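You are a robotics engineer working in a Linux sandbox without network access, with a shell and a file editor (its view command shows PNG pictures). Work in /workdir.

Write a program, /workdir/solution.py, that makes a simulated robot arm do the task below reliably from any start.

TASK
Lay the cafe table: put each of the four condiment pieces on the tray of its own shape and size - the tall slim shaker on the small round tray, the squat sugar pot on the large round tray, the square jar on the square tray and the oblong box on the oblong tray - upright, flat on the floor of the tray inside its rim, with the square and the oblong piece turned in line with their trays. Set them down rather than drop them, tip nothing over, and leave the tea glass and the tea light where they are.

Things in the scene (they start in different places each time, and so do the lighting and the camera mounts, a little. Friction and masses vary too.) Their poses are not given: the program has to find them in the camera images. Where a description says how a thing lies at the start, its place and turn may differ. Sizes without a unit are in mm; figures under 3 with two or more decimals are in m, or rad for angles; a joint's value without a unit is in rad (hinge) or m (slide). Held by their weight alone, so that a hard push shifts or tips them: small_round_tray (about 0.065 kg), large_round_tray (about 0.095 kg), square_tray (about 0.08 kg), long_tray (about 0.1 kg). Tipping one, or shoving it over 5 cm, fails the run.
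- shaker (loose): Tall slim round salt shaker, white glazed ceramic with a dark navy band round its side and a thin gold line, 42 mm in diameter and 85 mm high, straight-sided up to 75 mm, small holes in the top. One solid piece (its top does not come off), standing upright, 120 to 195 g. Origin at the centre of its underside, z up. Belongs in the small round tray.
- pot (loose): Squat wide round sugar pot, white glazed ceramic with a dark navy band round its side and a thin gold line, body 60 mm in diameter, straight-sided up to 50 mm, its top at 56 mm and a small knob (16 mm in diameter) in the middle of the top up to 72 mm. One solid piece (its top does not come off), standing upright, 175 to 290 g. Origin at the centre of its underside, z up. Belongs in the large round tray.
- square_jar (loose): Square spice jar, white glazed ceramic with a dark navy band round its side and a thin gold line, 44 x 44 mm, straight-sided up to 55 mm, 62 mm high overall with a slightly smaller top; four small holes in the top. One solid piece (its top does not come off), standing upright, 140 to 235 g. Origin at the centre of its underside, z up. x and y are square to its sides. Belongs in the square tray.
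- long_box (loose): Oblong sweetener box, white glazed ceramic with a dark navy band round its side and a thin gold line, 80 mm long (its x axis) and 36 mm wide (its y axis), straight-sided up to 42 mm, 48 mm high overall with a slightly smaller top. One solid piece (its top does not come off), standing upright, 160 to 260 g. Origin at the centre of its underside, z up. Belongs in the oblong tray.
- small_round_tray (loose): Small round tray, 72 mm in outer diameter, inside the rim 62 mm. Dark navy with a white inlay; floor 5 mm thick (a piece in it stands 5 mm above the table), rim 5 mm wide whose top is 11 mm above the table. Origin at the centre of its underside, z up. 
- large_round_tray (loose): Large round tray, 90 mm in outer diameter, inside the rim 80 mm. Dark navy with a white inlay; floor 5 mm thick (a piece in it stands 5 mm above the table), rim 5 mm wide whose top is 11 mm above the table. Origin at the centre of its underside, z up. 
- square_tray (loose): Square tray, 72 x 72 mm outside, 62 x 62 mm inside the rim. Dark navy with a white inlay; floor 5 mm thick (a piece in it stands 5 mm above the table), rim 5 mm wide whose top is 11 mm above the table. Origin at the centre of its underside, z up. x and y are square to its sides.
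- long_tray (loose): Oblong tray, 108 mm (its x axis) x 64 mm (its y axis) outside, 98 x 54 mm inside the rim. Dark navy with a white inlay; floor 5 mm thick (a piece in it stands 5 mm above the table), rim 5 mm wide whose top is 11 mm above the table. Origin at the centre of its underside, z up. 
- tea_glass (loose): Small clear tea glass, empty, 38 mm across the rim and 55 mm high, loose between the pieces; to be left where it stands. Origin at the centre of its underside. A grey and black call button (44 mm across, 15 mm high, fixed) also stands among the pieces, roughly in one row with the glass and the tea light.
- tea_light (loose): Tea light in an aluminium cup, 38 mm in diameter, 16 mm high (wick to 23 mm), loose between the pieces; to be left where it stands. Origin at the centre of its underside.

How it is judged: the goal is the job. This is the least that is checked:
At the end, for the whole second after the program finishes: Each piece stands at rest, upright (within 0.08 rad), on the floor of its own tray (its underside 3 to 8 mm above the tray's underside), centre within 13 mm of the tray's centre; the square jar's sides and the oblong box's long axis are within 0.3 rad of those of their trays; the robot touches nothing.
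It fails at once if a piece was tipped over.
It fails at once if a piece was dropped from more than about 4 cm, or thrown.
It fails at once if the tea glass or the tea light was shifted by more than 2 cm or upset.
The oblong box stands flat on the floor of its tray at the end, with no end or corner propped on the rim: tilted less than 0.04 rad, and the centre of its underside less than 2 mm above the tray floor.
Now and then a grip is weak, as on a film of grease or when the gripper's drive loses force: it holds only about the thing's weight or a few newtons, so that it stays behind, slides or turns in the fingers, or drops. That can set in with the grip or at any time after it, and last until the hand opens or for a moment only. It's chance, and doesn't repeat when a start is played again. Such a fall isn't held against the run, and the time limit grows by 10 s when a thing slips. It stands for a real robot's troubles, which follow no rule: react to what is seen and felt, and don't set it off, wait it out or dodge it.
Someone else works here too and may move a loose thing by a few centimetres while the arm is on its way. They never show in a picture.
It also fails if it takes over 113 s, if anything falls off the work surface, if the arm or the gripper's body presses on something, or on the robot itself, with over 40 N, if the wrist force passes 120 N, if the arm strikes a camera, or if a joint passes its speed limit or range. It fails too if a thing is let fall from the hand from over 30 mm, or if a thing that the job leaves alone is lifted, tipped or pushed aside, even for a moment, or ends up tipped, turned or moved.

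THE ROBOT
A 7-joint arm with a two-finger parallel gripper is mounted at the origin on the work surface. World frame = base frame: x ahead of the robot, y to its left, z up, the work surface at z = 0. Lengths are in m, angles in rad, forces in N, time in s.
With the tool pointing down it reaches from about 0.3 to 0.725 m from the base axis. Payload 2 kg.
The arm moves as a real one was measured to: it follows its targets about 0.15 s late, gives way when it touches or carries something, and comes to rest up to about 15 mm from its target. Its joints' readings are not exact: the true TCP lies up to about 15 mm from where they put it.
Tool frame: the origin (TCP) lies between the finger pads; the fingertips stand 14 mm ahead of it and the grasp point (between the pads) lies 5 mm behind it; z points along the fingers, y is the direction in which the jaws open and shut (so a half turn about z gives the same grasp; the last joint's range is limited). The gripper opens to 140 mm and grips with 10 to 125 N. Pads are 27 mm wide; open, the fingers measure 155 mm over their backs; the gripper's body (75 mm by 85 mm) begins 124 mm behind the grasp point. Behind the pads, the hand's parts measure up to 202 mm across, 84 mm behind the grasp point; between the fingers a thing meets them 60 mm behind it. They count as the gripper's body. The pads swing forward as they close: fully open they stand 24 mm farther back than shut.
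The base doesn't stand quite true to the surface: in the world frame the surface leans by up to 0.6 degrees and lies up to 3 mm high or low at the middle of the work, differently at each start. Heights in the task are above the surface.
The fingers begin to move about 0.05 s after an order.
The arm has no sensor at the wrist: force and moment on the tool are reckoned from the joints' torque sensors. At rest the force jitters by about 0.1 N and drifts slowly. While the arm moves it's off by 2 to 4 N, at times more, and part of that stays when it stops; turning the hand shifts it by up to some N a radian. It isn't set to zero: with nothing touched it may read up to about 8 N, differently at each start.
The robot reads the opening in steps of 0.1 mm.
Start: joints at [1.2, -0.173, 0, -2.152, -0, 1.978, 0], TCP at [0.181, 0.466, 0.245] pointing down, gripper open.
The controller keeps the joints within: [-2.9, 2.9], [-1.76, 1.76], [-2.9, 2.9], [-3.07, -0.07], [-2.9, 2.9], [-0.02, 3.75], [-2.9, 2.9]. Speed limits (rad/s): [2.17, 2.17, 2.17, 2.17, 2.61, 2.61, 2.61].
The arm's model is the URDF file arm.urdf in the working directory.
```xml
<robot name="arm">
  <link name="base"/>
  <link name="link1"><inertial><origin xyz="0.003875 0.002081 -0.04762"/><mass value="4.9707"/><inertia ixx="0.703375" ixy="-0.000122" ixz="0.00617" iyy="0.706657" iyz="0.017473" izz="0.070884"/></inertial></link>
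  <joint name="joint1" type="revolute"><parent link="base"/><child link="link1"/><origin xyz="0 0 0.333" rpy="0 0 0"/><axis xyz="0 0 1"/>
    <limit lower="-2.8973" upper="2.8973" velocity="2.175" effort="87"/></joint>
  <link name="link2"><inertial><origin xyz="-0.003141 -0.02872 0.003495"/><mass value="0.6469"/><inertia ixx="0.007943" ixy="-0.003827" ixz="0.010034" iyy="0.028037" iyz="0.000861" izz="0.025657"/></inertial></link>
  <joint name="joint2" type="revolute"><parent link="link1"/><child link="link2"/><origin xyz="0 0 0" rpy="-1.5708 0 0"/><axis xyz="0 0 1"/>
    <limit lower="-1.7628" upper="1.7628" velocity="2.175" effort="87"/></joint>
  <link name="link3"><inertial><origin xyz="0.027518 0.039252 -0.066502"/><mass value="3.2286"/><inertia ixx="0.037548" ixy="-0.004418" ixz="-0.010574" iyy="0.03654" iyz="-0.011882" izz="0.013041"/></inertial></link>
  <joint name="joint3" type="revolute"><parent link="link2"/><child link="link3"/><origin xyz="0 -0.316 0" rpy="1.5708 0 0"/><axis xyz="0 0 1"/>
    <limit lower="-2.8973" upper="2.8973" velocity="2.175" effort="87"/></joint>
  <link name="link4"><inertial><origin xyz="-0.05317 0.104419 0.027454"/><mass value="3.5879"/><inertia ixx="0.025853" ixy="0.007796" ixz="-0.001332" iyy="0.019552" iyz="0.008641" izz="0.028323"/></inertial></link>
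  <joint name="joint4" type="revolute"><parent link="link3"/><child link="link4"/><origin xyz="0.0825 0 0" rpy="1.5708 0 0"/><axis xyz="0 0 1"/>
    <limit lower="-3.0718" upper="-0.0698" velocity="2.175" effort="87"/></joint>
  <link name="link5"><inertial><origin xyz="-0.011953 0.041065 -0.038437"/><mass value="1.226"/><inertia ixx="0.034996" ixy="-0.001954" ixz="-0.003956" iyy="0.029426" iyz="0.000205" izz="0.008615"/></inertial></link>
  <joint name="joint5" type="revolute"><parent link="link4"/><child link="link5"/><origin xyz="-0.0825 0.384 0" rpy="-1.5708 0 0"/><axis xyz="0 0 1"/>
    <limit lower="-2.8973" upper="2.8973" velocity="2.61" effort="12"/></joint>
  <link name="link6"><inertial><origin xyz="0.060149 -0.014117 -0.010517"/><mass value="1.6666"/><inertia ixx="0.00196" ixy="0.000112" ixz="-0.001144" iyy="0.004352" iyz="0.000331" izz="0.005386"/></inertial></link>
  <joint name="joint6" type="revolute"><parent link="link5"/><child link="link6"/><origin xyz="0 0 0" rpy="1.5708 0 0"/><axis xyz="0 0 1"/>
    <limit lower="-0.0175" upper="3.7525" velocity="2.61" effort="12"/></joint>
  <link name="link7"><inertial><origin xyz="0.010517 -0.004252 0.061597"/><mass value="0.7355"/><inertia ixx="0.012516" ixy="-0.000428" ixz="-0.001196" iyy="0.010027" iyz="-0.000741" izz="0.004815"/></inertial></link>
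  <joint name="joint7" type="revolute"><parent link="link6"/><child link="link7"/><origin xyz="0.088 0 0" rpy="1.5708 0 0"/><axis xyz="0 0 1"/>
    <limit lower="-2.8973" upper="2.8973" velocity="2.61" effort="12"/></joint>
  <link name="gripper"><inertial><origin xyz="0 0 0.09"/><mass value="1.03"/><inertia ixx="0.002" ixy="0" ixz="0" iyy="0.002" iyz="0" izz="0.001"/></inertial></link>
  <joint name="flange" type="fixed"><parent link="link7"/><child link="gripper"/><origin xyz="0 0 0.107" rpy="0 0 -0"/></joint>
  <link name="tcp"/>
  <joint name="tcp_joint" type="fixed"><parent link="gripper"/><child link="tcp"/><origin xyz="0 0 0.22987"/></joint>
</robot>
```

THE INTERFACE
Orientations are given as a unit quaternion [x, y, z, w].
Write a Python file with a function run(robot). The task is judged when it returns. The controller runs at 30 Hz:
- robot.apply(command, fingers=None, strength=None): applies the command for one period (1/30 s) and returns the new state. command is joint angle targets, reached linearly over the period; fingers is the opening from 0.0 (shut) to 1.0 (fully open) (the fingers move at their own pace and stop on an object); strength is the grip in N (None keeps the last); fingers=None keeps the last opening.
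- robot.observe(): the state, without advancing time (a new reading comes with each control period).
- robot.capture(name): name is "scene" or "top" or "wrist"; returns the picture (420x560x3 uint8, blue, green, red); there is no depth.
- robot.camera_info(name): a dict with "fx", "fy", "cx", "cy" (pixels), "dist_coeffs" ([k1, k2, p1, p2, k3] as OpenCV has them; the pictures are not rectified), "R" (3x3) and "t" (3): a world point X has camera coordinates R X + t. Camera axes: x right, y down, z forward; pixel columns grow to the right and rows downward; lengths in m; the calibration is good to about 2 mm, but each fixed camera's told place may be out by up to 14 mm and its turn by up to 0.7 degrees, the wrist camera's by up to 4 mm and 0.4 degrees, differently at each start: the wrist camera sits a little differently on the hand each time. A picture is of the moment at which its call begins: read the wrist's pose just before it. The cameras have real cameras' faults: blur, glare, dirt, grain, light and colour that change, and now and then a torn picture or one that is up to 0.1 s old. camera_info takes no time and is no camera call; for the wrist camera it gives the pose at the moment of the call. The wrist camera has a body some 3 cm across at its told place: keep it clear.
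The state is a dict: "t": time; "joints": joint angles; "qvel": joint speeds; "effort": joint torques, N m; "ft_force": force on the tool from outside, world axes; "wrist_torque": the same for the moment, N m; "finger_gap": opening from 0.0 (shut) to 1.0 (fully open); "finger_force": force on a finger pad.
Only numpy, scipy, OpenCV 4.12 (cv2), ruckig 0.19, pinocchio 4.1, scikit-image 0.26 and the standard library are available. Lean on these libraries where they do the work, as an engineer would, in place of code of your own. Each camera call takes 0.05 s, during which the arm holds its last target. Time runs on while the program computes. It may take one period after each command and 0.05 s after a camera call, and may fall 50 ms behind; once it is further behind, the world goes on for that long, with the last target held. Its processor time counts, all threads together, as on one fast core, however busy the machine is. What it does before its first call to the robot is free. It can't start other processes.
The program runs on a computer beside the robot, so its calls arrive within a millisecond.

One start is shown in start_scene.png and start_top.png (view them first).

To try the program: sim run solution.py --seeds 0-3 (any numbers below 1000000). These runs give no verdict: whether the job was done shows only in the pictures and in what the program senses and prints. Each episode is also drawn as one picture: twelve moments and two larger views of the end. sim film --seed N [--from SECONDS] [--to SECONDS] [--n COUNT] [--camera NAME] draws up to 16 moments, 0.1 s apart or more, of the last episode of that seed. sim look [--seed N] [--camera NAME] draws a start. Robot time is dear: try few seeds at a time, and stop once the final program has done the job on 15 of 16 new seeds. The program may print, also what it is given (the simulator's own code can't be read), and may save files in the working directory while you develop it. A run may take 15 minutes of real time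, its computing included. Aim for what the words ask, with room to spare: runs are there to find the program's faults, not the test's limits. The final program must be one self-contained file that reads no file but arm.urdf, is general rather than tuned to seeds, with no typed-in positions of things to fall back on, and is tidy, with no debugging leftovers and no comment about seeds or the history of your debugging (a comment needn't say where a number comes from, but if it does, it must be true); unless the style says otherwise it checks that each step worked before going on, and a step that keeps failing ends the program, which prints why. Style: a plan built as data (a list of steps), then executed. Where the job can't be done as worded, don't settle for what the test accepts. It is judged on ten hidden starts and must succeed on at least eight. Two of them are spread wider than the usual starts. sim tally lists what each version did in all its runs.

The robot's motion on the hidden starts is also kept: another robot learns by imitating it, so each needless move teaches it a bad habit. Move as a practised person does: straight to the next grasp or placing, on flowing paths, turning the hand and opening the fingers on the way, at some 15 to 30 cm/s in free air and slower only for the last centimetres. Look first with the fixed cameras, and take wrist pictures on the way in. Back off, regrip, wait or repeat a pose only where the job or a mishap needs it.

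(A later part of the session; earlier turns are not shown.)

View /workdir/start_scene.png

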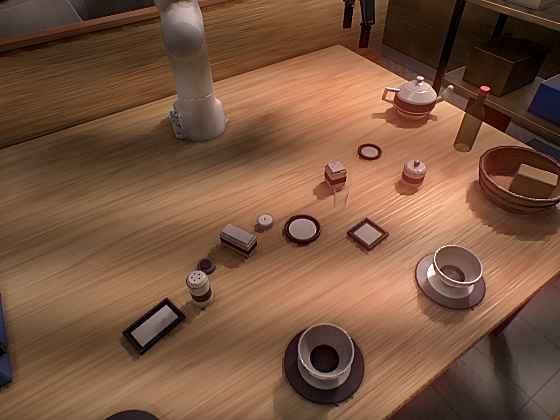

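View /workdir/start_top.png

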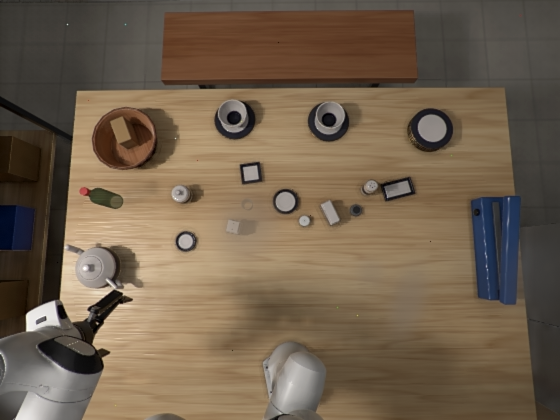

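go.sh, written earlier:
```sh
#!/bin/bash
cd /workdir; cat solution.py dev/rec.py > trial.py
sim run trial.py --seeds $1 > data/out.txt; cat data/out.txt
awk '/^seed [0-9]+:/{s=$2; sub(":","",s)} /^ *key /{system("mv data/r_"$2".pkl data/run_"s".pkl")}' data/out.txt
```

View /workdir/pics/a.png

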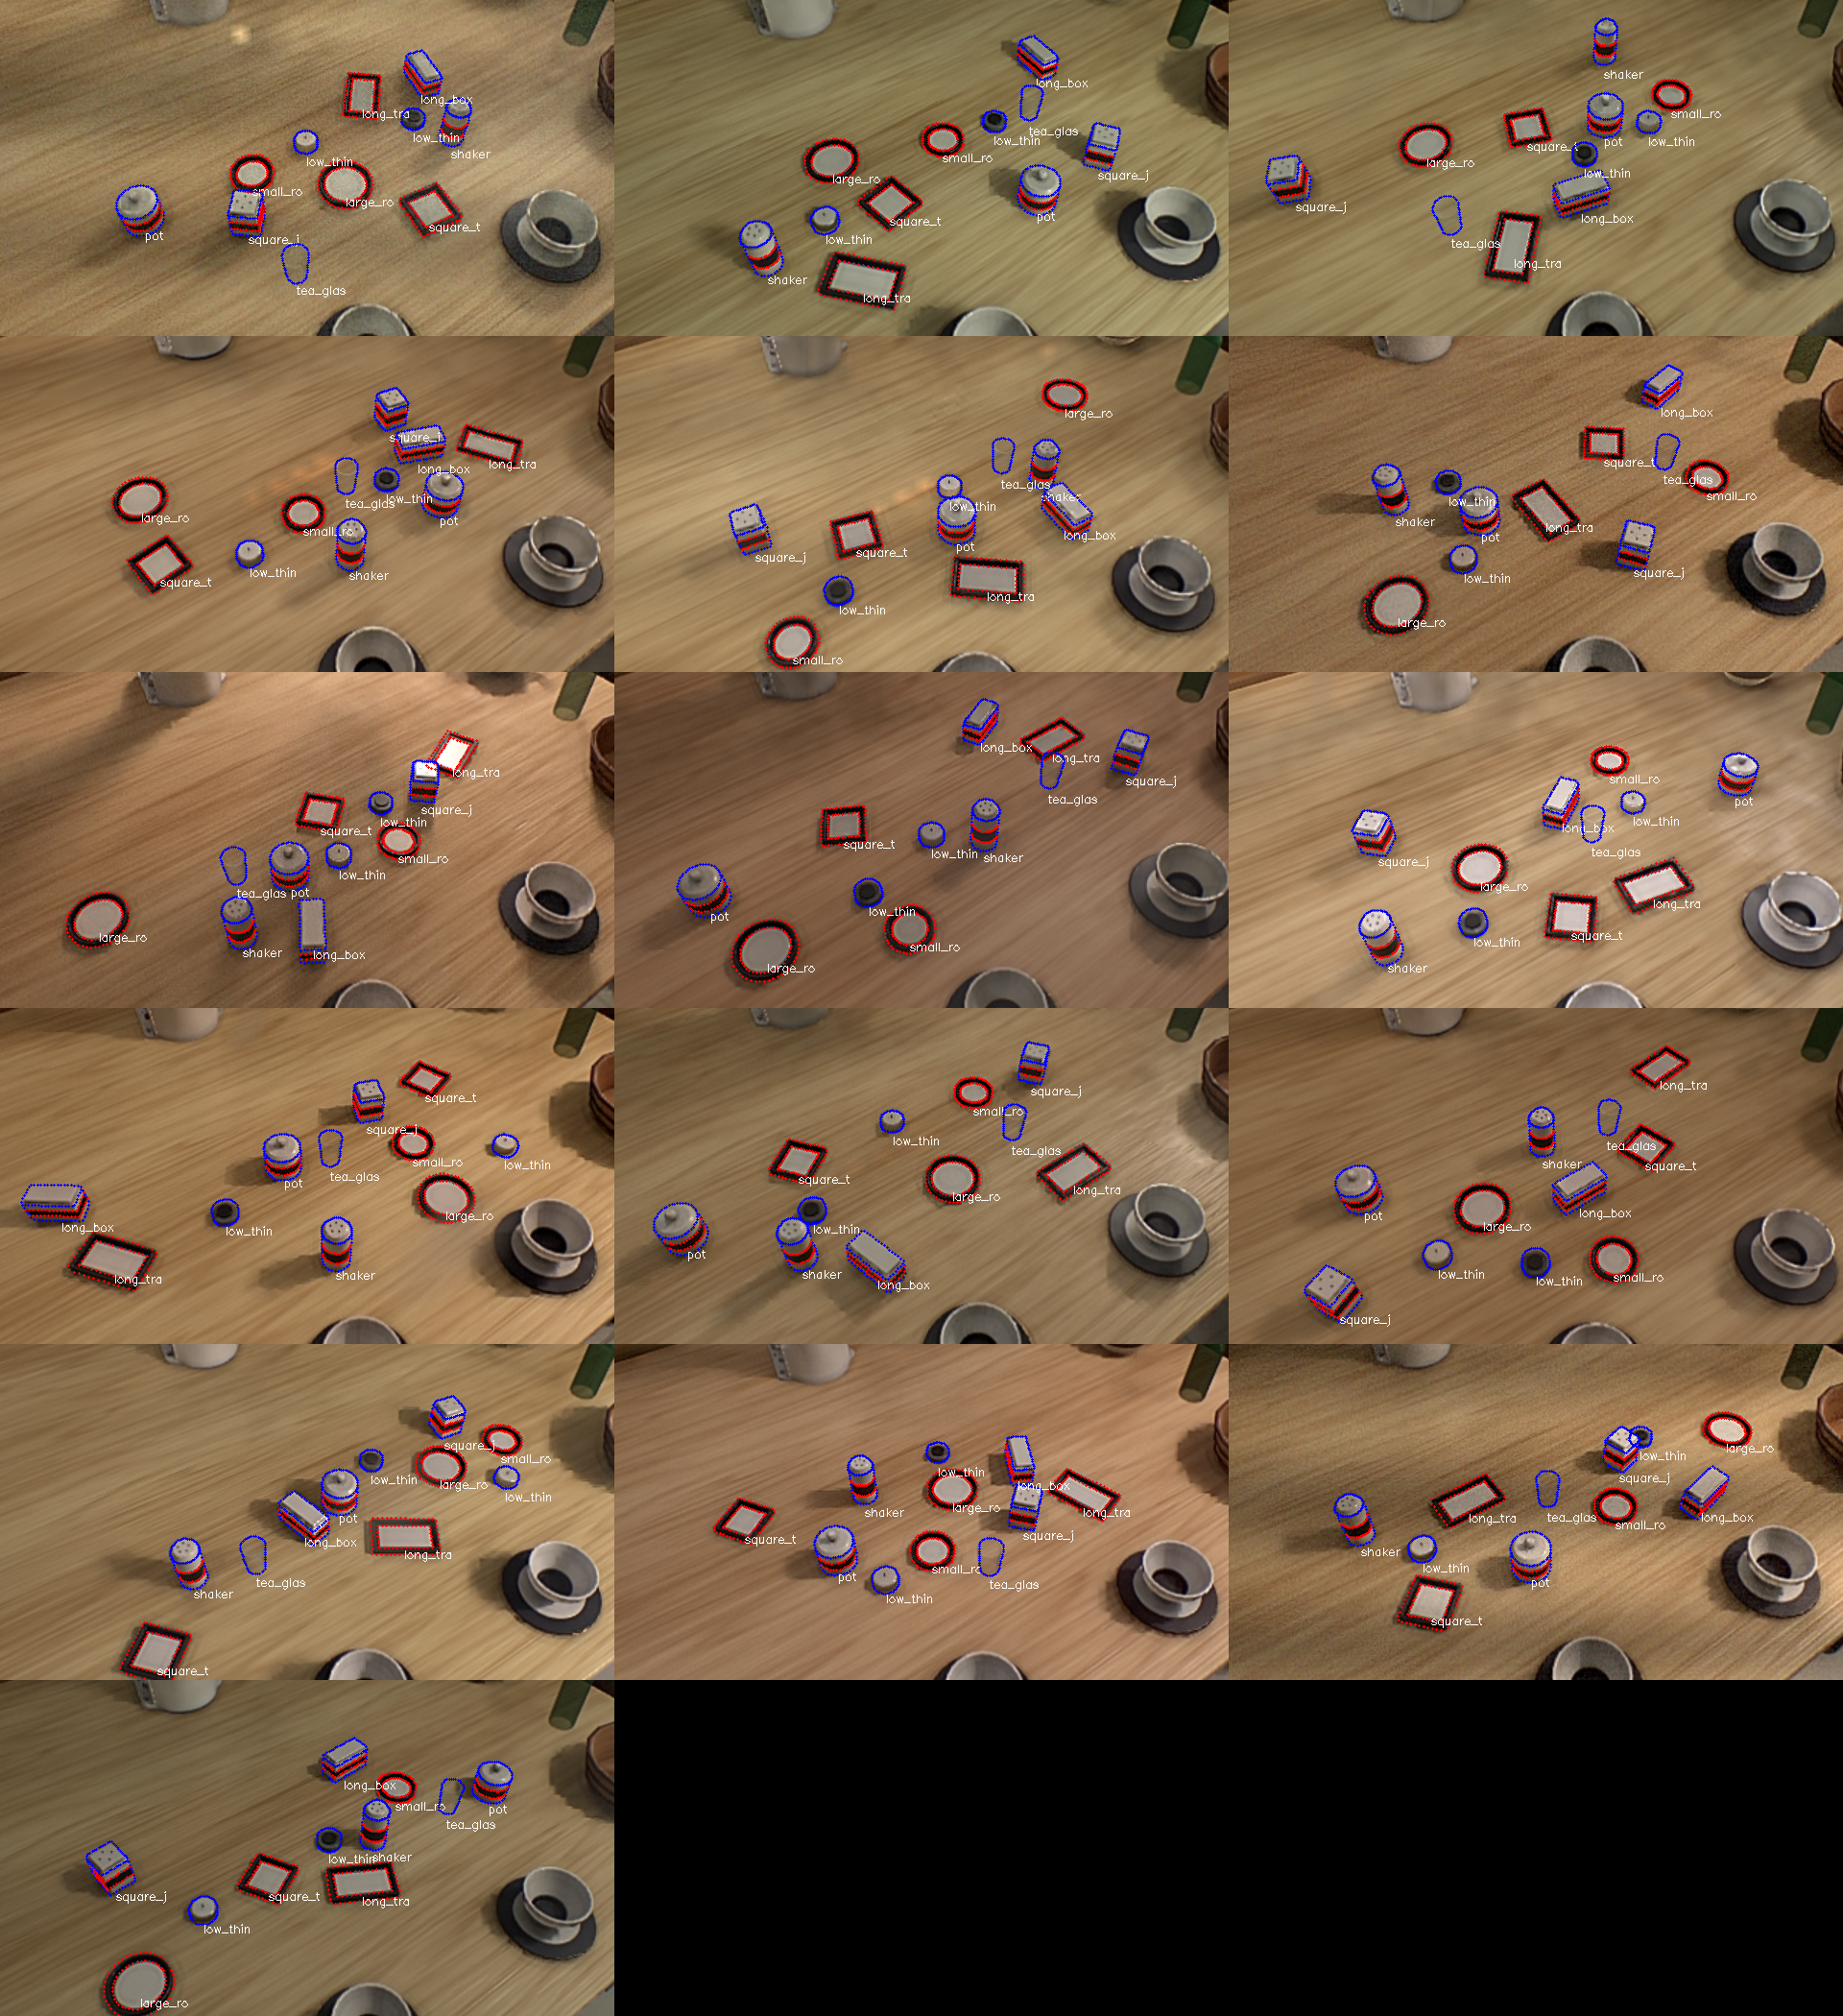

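```bash
cd /workdir; time dev/go.sh 0
cat > dev/an.py <<'E'
import sys,pickle; sys.path.insert(0,'.')
from solution import *
np.set_printoptions(precision=1,suppress=True,linewidth=200)
seed=sys.argv[1]; kinds=sys.argv[2].split(','); t0,t1=(float(x) for x in sys.argv[3:5]) if len(sys.argv)>3 else (0,999)
log,pics,D=pickle.load(open(f'data/run_{seed}.pkl','rb'))
sys.path.insert(0,'dev'); from kin import fk
for d in D:
    if d[0] in kinds and t0<=d[1]<=t1:
        if d[0] in('sight','held'):
            k,t,n,sc,P,f,v,E,pr=d; P=pin.SE3(P);pr=pin.SE3(pr)
            print(f'{t:5.2f} {k:5} {n:17} s{sc:.2f} f{f:.2f} v{v:.2f}',P.translation*1000,'d',(P.translation-pr.translation)*1000,np.degrees(pin.log3(P.rotation@pr.rotation.T)), *([f'tilt {np.degrees(np.arctan2(P.rotation[0,2],-P.rotation[2,2])):.1f}'] if k=='held' else []))
        else: print(f'{d[1]:5.2f}',d[0],*[round(x,4) if isinstance(x,float) else x for x in d[2:]])
if 'traj' in kinds:
    for i,(c,f,s,r) in enumerate(log):
        if t0<=s['t']<=t1 and (i%2==0 or 'all' in kinds):
            p,R=fk(s['joints']); print(f"{s['t']:5.2f}",r[:3]*1000,'err',(p-r[:3])*1000,'rot',np.degrees(pin.log3(R@tool_pose(*r).rotation.T)),f"yaw {r[3]:.2f} F",s['ft_force'],f"gap {s['finger_gap']*140:.1f} ff {s['finger_force']:.1f}")
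if 'pics' in kinds:
    ims=[]
    W=[p for p in pics if p[0]=='wrist' and t0<=p[1]['t']<=t1]; W=W[::max(1,-(-len(W)//16))]
    for n,s,c,im in W:
        v=View(im,c,2.5); out=cv2.undistort(im,v.K,c['dist_coeffs']); p,R=fk(s['joints'])
        for b in finger_bodies(s['finger_gap']*.14): cv2.polylines(out,[cv2.convexHull(np.int32(v.project(b@R.T+p)))],True,(0,200,0))
        for d in D:
            if d[0] in('sight','held') and abs(d[1]-s['t'])<.01:
                v.extrinsic=pin.SE3(d[7]);P=pin.SE3(d[4]); E,_,ch,_=model_edges(SHAPES[d[2]],P,v)
                for u,cc in zip(v.project(transform(P,E)),ch): cv2.circle(out,tuple(np.int32(u+.5)),1,(0,0,255) if cc else (255,0,0),-1)
        out=out[40:,30:510].copy(); cv2.putText(out,f"{s['t']:.2f}",(5,20),0,.7,(255,0,255),2); ims.append(out)
    while len(ims)%4: ims.append(ims[0]*0)
    cv2.imwrite('pics/c.png',np.vstack([np.hstack(ims[i:i+4]) for i in range(0,len(ims),4)]))
E
python3 dev/an.py 0 sight,held,grasp,closed,contact,pics 0 16
```

View /workdir/pics/c.png

```text
seed 0: ran (17.62 s, 1.0 s of it while the program computed)
  peaks (forces smoothed over 0.04 s; joint_speed as a share of its limit): {'wrist_N': 31.6, 'joint_speed': 0.56}
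  printed:
      0.0 s  pick long_box
      3.8 s  place long_box
      6.2 s  pick shaker
      9.8 s  place shaker
     13.7 s  pick pot
    the fingers met something on the way down to the pot
    key 10634
seed 0 drawn, picture: /workdir/pics/film_20_0.png
1 run
 2.18 sight long_tray         s0.91 f0.87 v0.57 [452.3 138.3   9.4] d [12.3 -8.2  9.4] [ 0.  -0.   2.6]
 2.47 sight long_box          s0.92 f0.86 v0.45 [484.8 257.1   0.7] d [ 14.1 -11.5   0.6] [-0.   0.   0.5]
 2.47 sight long_tray         s0.93 f1.00 v0.51 [451.3 135.3   7.2] d [ 11.3 -11.3   7.1] [-0.  -0.   0.6]
 2.75 sight long_box          s0.91 f0.97 v0.96 [478.5 257.2   6.7] d [-3.6 -0.2  3.1] [-0.   0.   0.5]
 2.75 sight long_tray         s0.95 f1.00 v0.63 [448.8 133.3   5.2] d [-2.5 -2.   1.7] [-0.  -0.   0.1]
 3.03 sight long_box          s0.85 f0.85 v0.88 [477.6 256.3   6. ] d [-0.8 -0.8  1.4] [-0. -0. -2.]
 3.03 sight long_tray         s0.94 f0.87 v0.79 [448.1 136.5  11.1] d [-0.7  3.2  6.6] [-0.  -0.  -0.4]
 3.32 grasp long_box [-15.2  -3.3  -2.7] [  8.1 -11.4   7.3]
 3.75 closed 0.0342 45.3343
 3.78 held  long_box          s0.00 f0.88 v0.45 [ 6.  -0.3 36.3] d [ 4.6 -6.8  3.7] [ 0.   9.3 -1.4] tilt -9.1
 3.78 sight long_tray         s0.92 f0.92 v0.51 [448.  137.6  10.7] d [-0.2  1.1  3.4] [-0.  -0.   0.3]
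 4.07 held  long_box          s0.00 f0.94 v0.43 [ 5.6 -1.6 30.7] d [-0.5 -1.4 -5.6] [-0.   1.1 -0.7] tilt -10.2
 4.07 sight long_tray         s0.92 f0.94 v0.60 [448.5 138.   11.3] d [0.5 0.5 2.3] [-0.  -0.   0.1]
 4.35 held  long_box          s0.00 f0.83 v0.45 [ 6.  -2.7 31.1] d [ 0.4 -1.1  0.4] [-0.1 -0.  -1.1] tilt -10.2
 4.35 sight long_tray         s0.91 f0.87 v0.82 [446.9 136.3  13.4] d [-1.6 -1.7  3.2] [ 0.  0. -0.]
 4.63 held  long_box          s0.00 f0.82 v0.41 [ 7.4 -2.4 36. ] d [1.4 0.3 5. ] [-0.   1.8  0.5] tilt -12.0
 4.63 sight long_tray         s0.88 f0.96 v0.33 [447.  136.9  10.1] d [ 0.1  0.6 -1.6] [0. 0. 0.]
 4.92 held  long_box          s0.00 f0.94 v0.47 [ 6.1 -1.2 34. ] d [-1.3  1.2 -2. ] [ 0.  -1.5  0.1] tilt -10.5
 4.92 sight long_tray         s0.91 f0.86 v0.35 [444.3 133.6  12.1] d [-2.7 -3.3  1.1] [ 0. -0. -2.]
 4.92 sight shaker            s0.82 f0.58 v1.00 [621.4 209.1   8.7] d [ 2.9  0.7 -2.3] [-0. -0. -0.]
 5.20 held  long_box          s0.00 f0.84 v0.43 [ 3.5 -5.9 19.3] d [ -2.6  -4.7 -14.7] [0.  0.5 1.3] tilt -11.0
 5.20 sight long_tray         s0.81 f1.00 v0.18 [445.9 134.    8.2] d [ 1.5  0.4 -2.9] [0.  0.  0.4]
 5.48 held  long_box          s0.00 f0.78 v0.47 [ 5.2 -1.6 29.7] d [ 1.7  4.3 10.4] [-0.  -0.4 -0.2] tilt -10.6
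 5.48 sight long_tray         s0.90 f0.82 v0.36 [446.7 135.7  10.3] d [ 2.4  2.1 -0.8] [ 0.  -0.   1.9]
 5.77 held  long_box          s0.00 f0.86 v0.41 [ 9.6 -1.3 34. ] d [4.4 0.3 4.3] [-0.   2.4  0.6] tilt -13.0
 5.77 sight long_tray         s0.91 f0.91 v0.38 [445.3 135.4  12.8] d [-1.4 -0.3  2.1] [-0.  -0.  -0.5]
 5.98 contact long_box [ 0.5  5.  -2.5] [ 8.  -9.3 11.8]
 6.78 sight shaker            s0.87 f0.95 v0.83 [616.  206.8   9.1] d [-6.5 -4.1 -2.6] [0. 0. 0.]
 7.07 sight shaker            s0.92 f0.97 v0.52 [615.1 204.6  11.1] d [-7.3 -6.3 -0.7] [0. 0. 0.]
 7.07 sight large_round_tray  s0.95 f1.00 v0.30 [597.4 -13.7  11.2] d [-4.1 -1.8 -0.6] [0. 0. 0.]
 7.35 sight shaker            s0.88 f0.97 v0.43 [617.1 203.6  11.9] d [ 2.  -1.   0.4] [ 0.  0. -0.]
 7.35 sight large_round_tray  s0.97 f1.00 v0.49 [599.7 -17.    9.2] d [ 2.3 -3.3 -2.2] [0. 0. 0.]
 7.63 sight shaker            s0.83 f0.93 v0.88 [617.6 202.8   7.7] d [ 0.6 -0.8 -2.9] [ 0.  0. -0.]
 7.63 sight square_tray       s0.87 f1.00 v0.26 [714.8  67.8  10.7] d [-1.2 -2.5  0. ] [ 0.  -0.   0.7]
 7.92 sight shaker            s0.84 f0.96 v0.90 [618.5 201.7   7.1] d [ 0.8 -1.1 -3.3] [0. 0. 0.]
 7.92 sight square_tray       s0.97 f1.00 v0.37 [715.4  70.1  13.1] d [0.6 2.3 2.8] [-0.  -0.  -0.4]
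 8.20 sight shaker            s0.74 f0.85 v1.00 [617.2 203.3   7. ] d [-1.3  1.6 -4. ] [0. 0. 0.]
 8.20 sight square_tray       s0.94 f1.00 v0.42 [715.   70.6  14.3] d [-0.3  0.5  3.3] [-0.  -0.   0.6]
 8.48 sight shaker            s0.82 f0.84 v1.00 [617.8 202.5   7.5] d [ 0.6 -0.8 -4.4] [ 0.  0. -0.]
 8.48 sight square_tray       s0.95 f1.00 v0.48 [714.1  71.7  13.1] d [-0.9  1.   1.2] [-0.  -0.  -0.1]
 8.77 sight shaker            s0.84 f0.94 v1.00 [618.3 202.6   8.1] d [ 0.5  0.1 -3.7] [ 0.  0. -0.]
 8.77 sight square_tray       s0.95 f1.00 v0.39 [715.9  70.1  14. ] d [ 1.8 -1.6  2.2] [-0.  -0.   0.3]
 9.05 sight shaker            s0.58 f0.94 v1.00 [617.6 203.    6.6] d [-0.7  0.4 -5.6] [ 0.  0. -0.]
 9.05 sight square_tray       s0.95 f1.00 v0.36 [715.   71.5  13. ] d [-0.9  1.4  0.7] [-0.  -0.   0.1]
 9.30 grasp shaker [-5.6  3.1 -0.2] [  5.9 -12.   11.9]
 9.77 closed 0.04 45.3091
 9.80 held  shaker            s0.00 f0.46 v0.49 [ 4.7 -1.1 45.8] d [4.6 1.6 1.4] [ 0.   7.8 -0. ] tilt -7.9
10.08 held  shaker            s0.00 f0.76 v0.54 [ 8.6  0.4 58.8] d [ 3.9  1.5 13. ] [-0.   0.2  0. ] tilt -8.1
10.37 held  shaker            s0.00 f0.78 v0.53 [ 9.8  1.  61.2] d [1.2 0.5 2.3] [-0.1  0.3  0. ] tilt -8.4
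10.37 sight square_tray       s0.64 f0.93 v0.17 [714.6  69.5  12.3] d [-0.5 -1.9  0.5] [-0.   0.  -1.8]
10.65 held  shaker            s0.00 f0.79 v0.52 [10.2  1.1 61.1] d [ 0.5  0.1 -0. ] [-0.   0.4  0. ] tilt -8.7
10.93 held  shaker            s0.00 f0.78 v0.54 [10.   1.1 62.2] d [-0.2  0.   1. ] [-0.1 -0.4 -0. ] tilt -8.4
10.93 sight large_round_tray  s0.63 f1.00 v0.19 [598.9 -12.1  11.2] d [-0.8  4.8 -0.7] [-0.  0. -0.]
11.22 held  shaker            s0.00 f0.78 v0.52 [10.1  1.5 62.8] d [0.  0.4 0.6] [-0.1 -0.1  0. ] tilt -8.3
11.22 sight small_round_tray  s0.97 f0.98 v0.52 [ 492.3 -130.6   11.1] d [-0.8  2.  -0.7] [0. 0. 0.]
11.22 sight square_tray       s0.96 f1.00 v0.64 [711.8  72.7   7.5] d [-3.2  1.2 -4.4] [-0.   0.  -0.3]
11.50 held  shaker            s0.00 f0.78 v0.53 [10.   1.2 61. ] d [-0.1 -0.3 -1.8] [-0.   0.3  0. ] tilt -8.6
11.50 sight small_round_tray  s0.97 f0.94 v0.42 [ 491.  -130.9   12. ] d [-1.3 -0.3  1.4] [-0.  0.  0.]
11.50 sight large_round_tray  s0.94 f0.77 v0.48 [593.7 -13.8  13.4] d [-5.2  1.9  2.8] [ 0. -0. -0.]
11.78 held  shaker            s0.00 f0.78 v0.52 [ 9.9  1.5 61.9] d [-0.1  0.3  0.9] [-0.1 -0.2 -0. ] tilt -8.4
11.78 sight small_round_tray  s0.85 f0.73 v0.58 [ 489.6 -130.4   11.4] d [-1.4  0.5 -0.2] [ 0. -0. -0.]
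11.78 sight square_jar        s0.55 f1.00 v0.13 [ 570.3 -178.6   11.6] d [-1.3  4.  -0. ] [-0.  -0.   2.3]
11.78 sight large_round_tray  s0.96 f0.89 v1.00 [595.  -13.    3.9] d [ 1.3  0.8 -7.7] [-0.  0.  0.]
12.07 held  shaker            s0.00 f0.81 v0.53 [10.   1.  60.3] d [ 0.  -0.4 -1.5] [-0.   0.3  0. ] tilt -8.7
12.07 sight large_round_tray  s0.96 f0.90 v1.00 [595.7 -12.3   4.9] d [ 0.7  0.7 -4.8] [-0. -0.  0.]
12.35 held  shaker            s0.00 f0.80 v0.53 [ 9.9  1.3 61.1] d [-0.1  0.2  0.7] [-0.1 -0.2  0. ] tilt -8.5
12.35 sight small_round_tray  s0.92 f0.91 v0.56 [ 489.8 -131.9    4. ] d [-0.5 -2.1 -3.3] [ 0. -0. -0.]
12.35 sight large_round_tray  s0.96 f0.95 v1.00 [595.9 -11.5   1.5] d [ 0.2  0.8 -5.8] [-0.  0. -0.]
12.83 held  shaker            s0.00 f0.81 v0.53 [10.1  1.3 61. ] d [ 0.2  0.  -0.1] [-0.   0.2  0. ] tilt -8.6
12.83 sight small_round_tray  s0.94 f0.67 v0.46 [ 489.2 -130.9    6.8] d [-0.7  1.   1.8] [ 0. -0.  0.]
12.83 sight large_round_tray  s0.96 f0.91 v1.00 [596.2 -11.1   1.7] d [ 0.3  0.4 -3.3] [-0.  0. -0.]
13.48 contact shaker [-2.4  2.4 -6.7] [ 4.6 -9.2  4.6]
13.72 sight large_round_tray  s0.94 f0.91 v1.00 [596.8 -10.5   2.4] d [ 0.7  0.6 -2.2] [-0.  0. -0.]
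14.00 sight large_round_tray  s0.96 f0.94 v1.00 [596.2 -11.5   2.1] d [-0.6 -1.  -1.4] [-0.  0. -0.]
14.28 sight large_round_tray  s0.97 f0.90 v1.00 [595.4 -13.2   1.1] d [-0.8 -1.7 -1.7] [-0.  0. -0.]
14.57 sight pot               s0.90 f0.94 v0.49 [ 472.5 -318.6    2.1] d [-0.3 -1.5  0.2] [0. 0. 0.]
14.57 sight large_round_tray  s0.96 f0.80 v0.94 [593.8 -13.2   2.6] d [-1.6 -0.   0.6] [0. 0. 0.]
14.85 sight pot               s0.83 f0.92 v0.85 [ 470.2 -317.7    2.5] d [-2.2  0.9  0.3] [-0.  0. -0.]
14.85 sight square_jar        s0.60 f0.90 v0.81 [ 581.2 -190.9    1.4] d [10.  -7.7 -0.8] [-0.   0.  10.8]
15.13 sight pot               s0.79 f0.88 v1.00 [ 469.5 -315.9    2.9] d [-0.7  1.8  0.6] [-0.  0. -0.]
15.13 sight square_jar        s0.76 f0.85 v1.00 [ 580.4 -189.1    1.3] d [11.4 -6.8 -1. ] [-0.   0.  11.8]
15.42 sight pot               s0.75 f0.86 v1.00 [ 470.3 -316.8    2.1] d [ 0.8 -0.9 -0.1] [-0. -0. -0.]
15.42 sight square_jar        s0.83 f0.87 v1.00 [ 581.2 -189.7    1.3] d [ 0.8 -0.5 -0.9] [-0.   0.   0.2]
15.70 sight pot               s0.75 f0.85 v1.00 [ 469.7 -315.9    3.5] d [-0.6  1.   1.5] [-0.  0. -0.]
15.70 sight square_jar        s0.82 f0.84 v1.00 [ 580.6 -189.7    2. ] d [-0.6 -0.1 -0. ] [-0.   0.   0.4]
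15.98 sight pot               s0.77 f0.92 v1.00 [ 470.2 -316.     2.4] d [ 0.5 -0.1  0.1] [-0.  0.  0.]
15.98 sight square_jar        s0.85 f0.95 v1.00 [ 580.8 -188.9    1.2] d [ 0.2  0.8 -1.2] [-0.   0.  -0.3]

real	1m28.163s
user	0m0.087s
sys	0m0.033s
```

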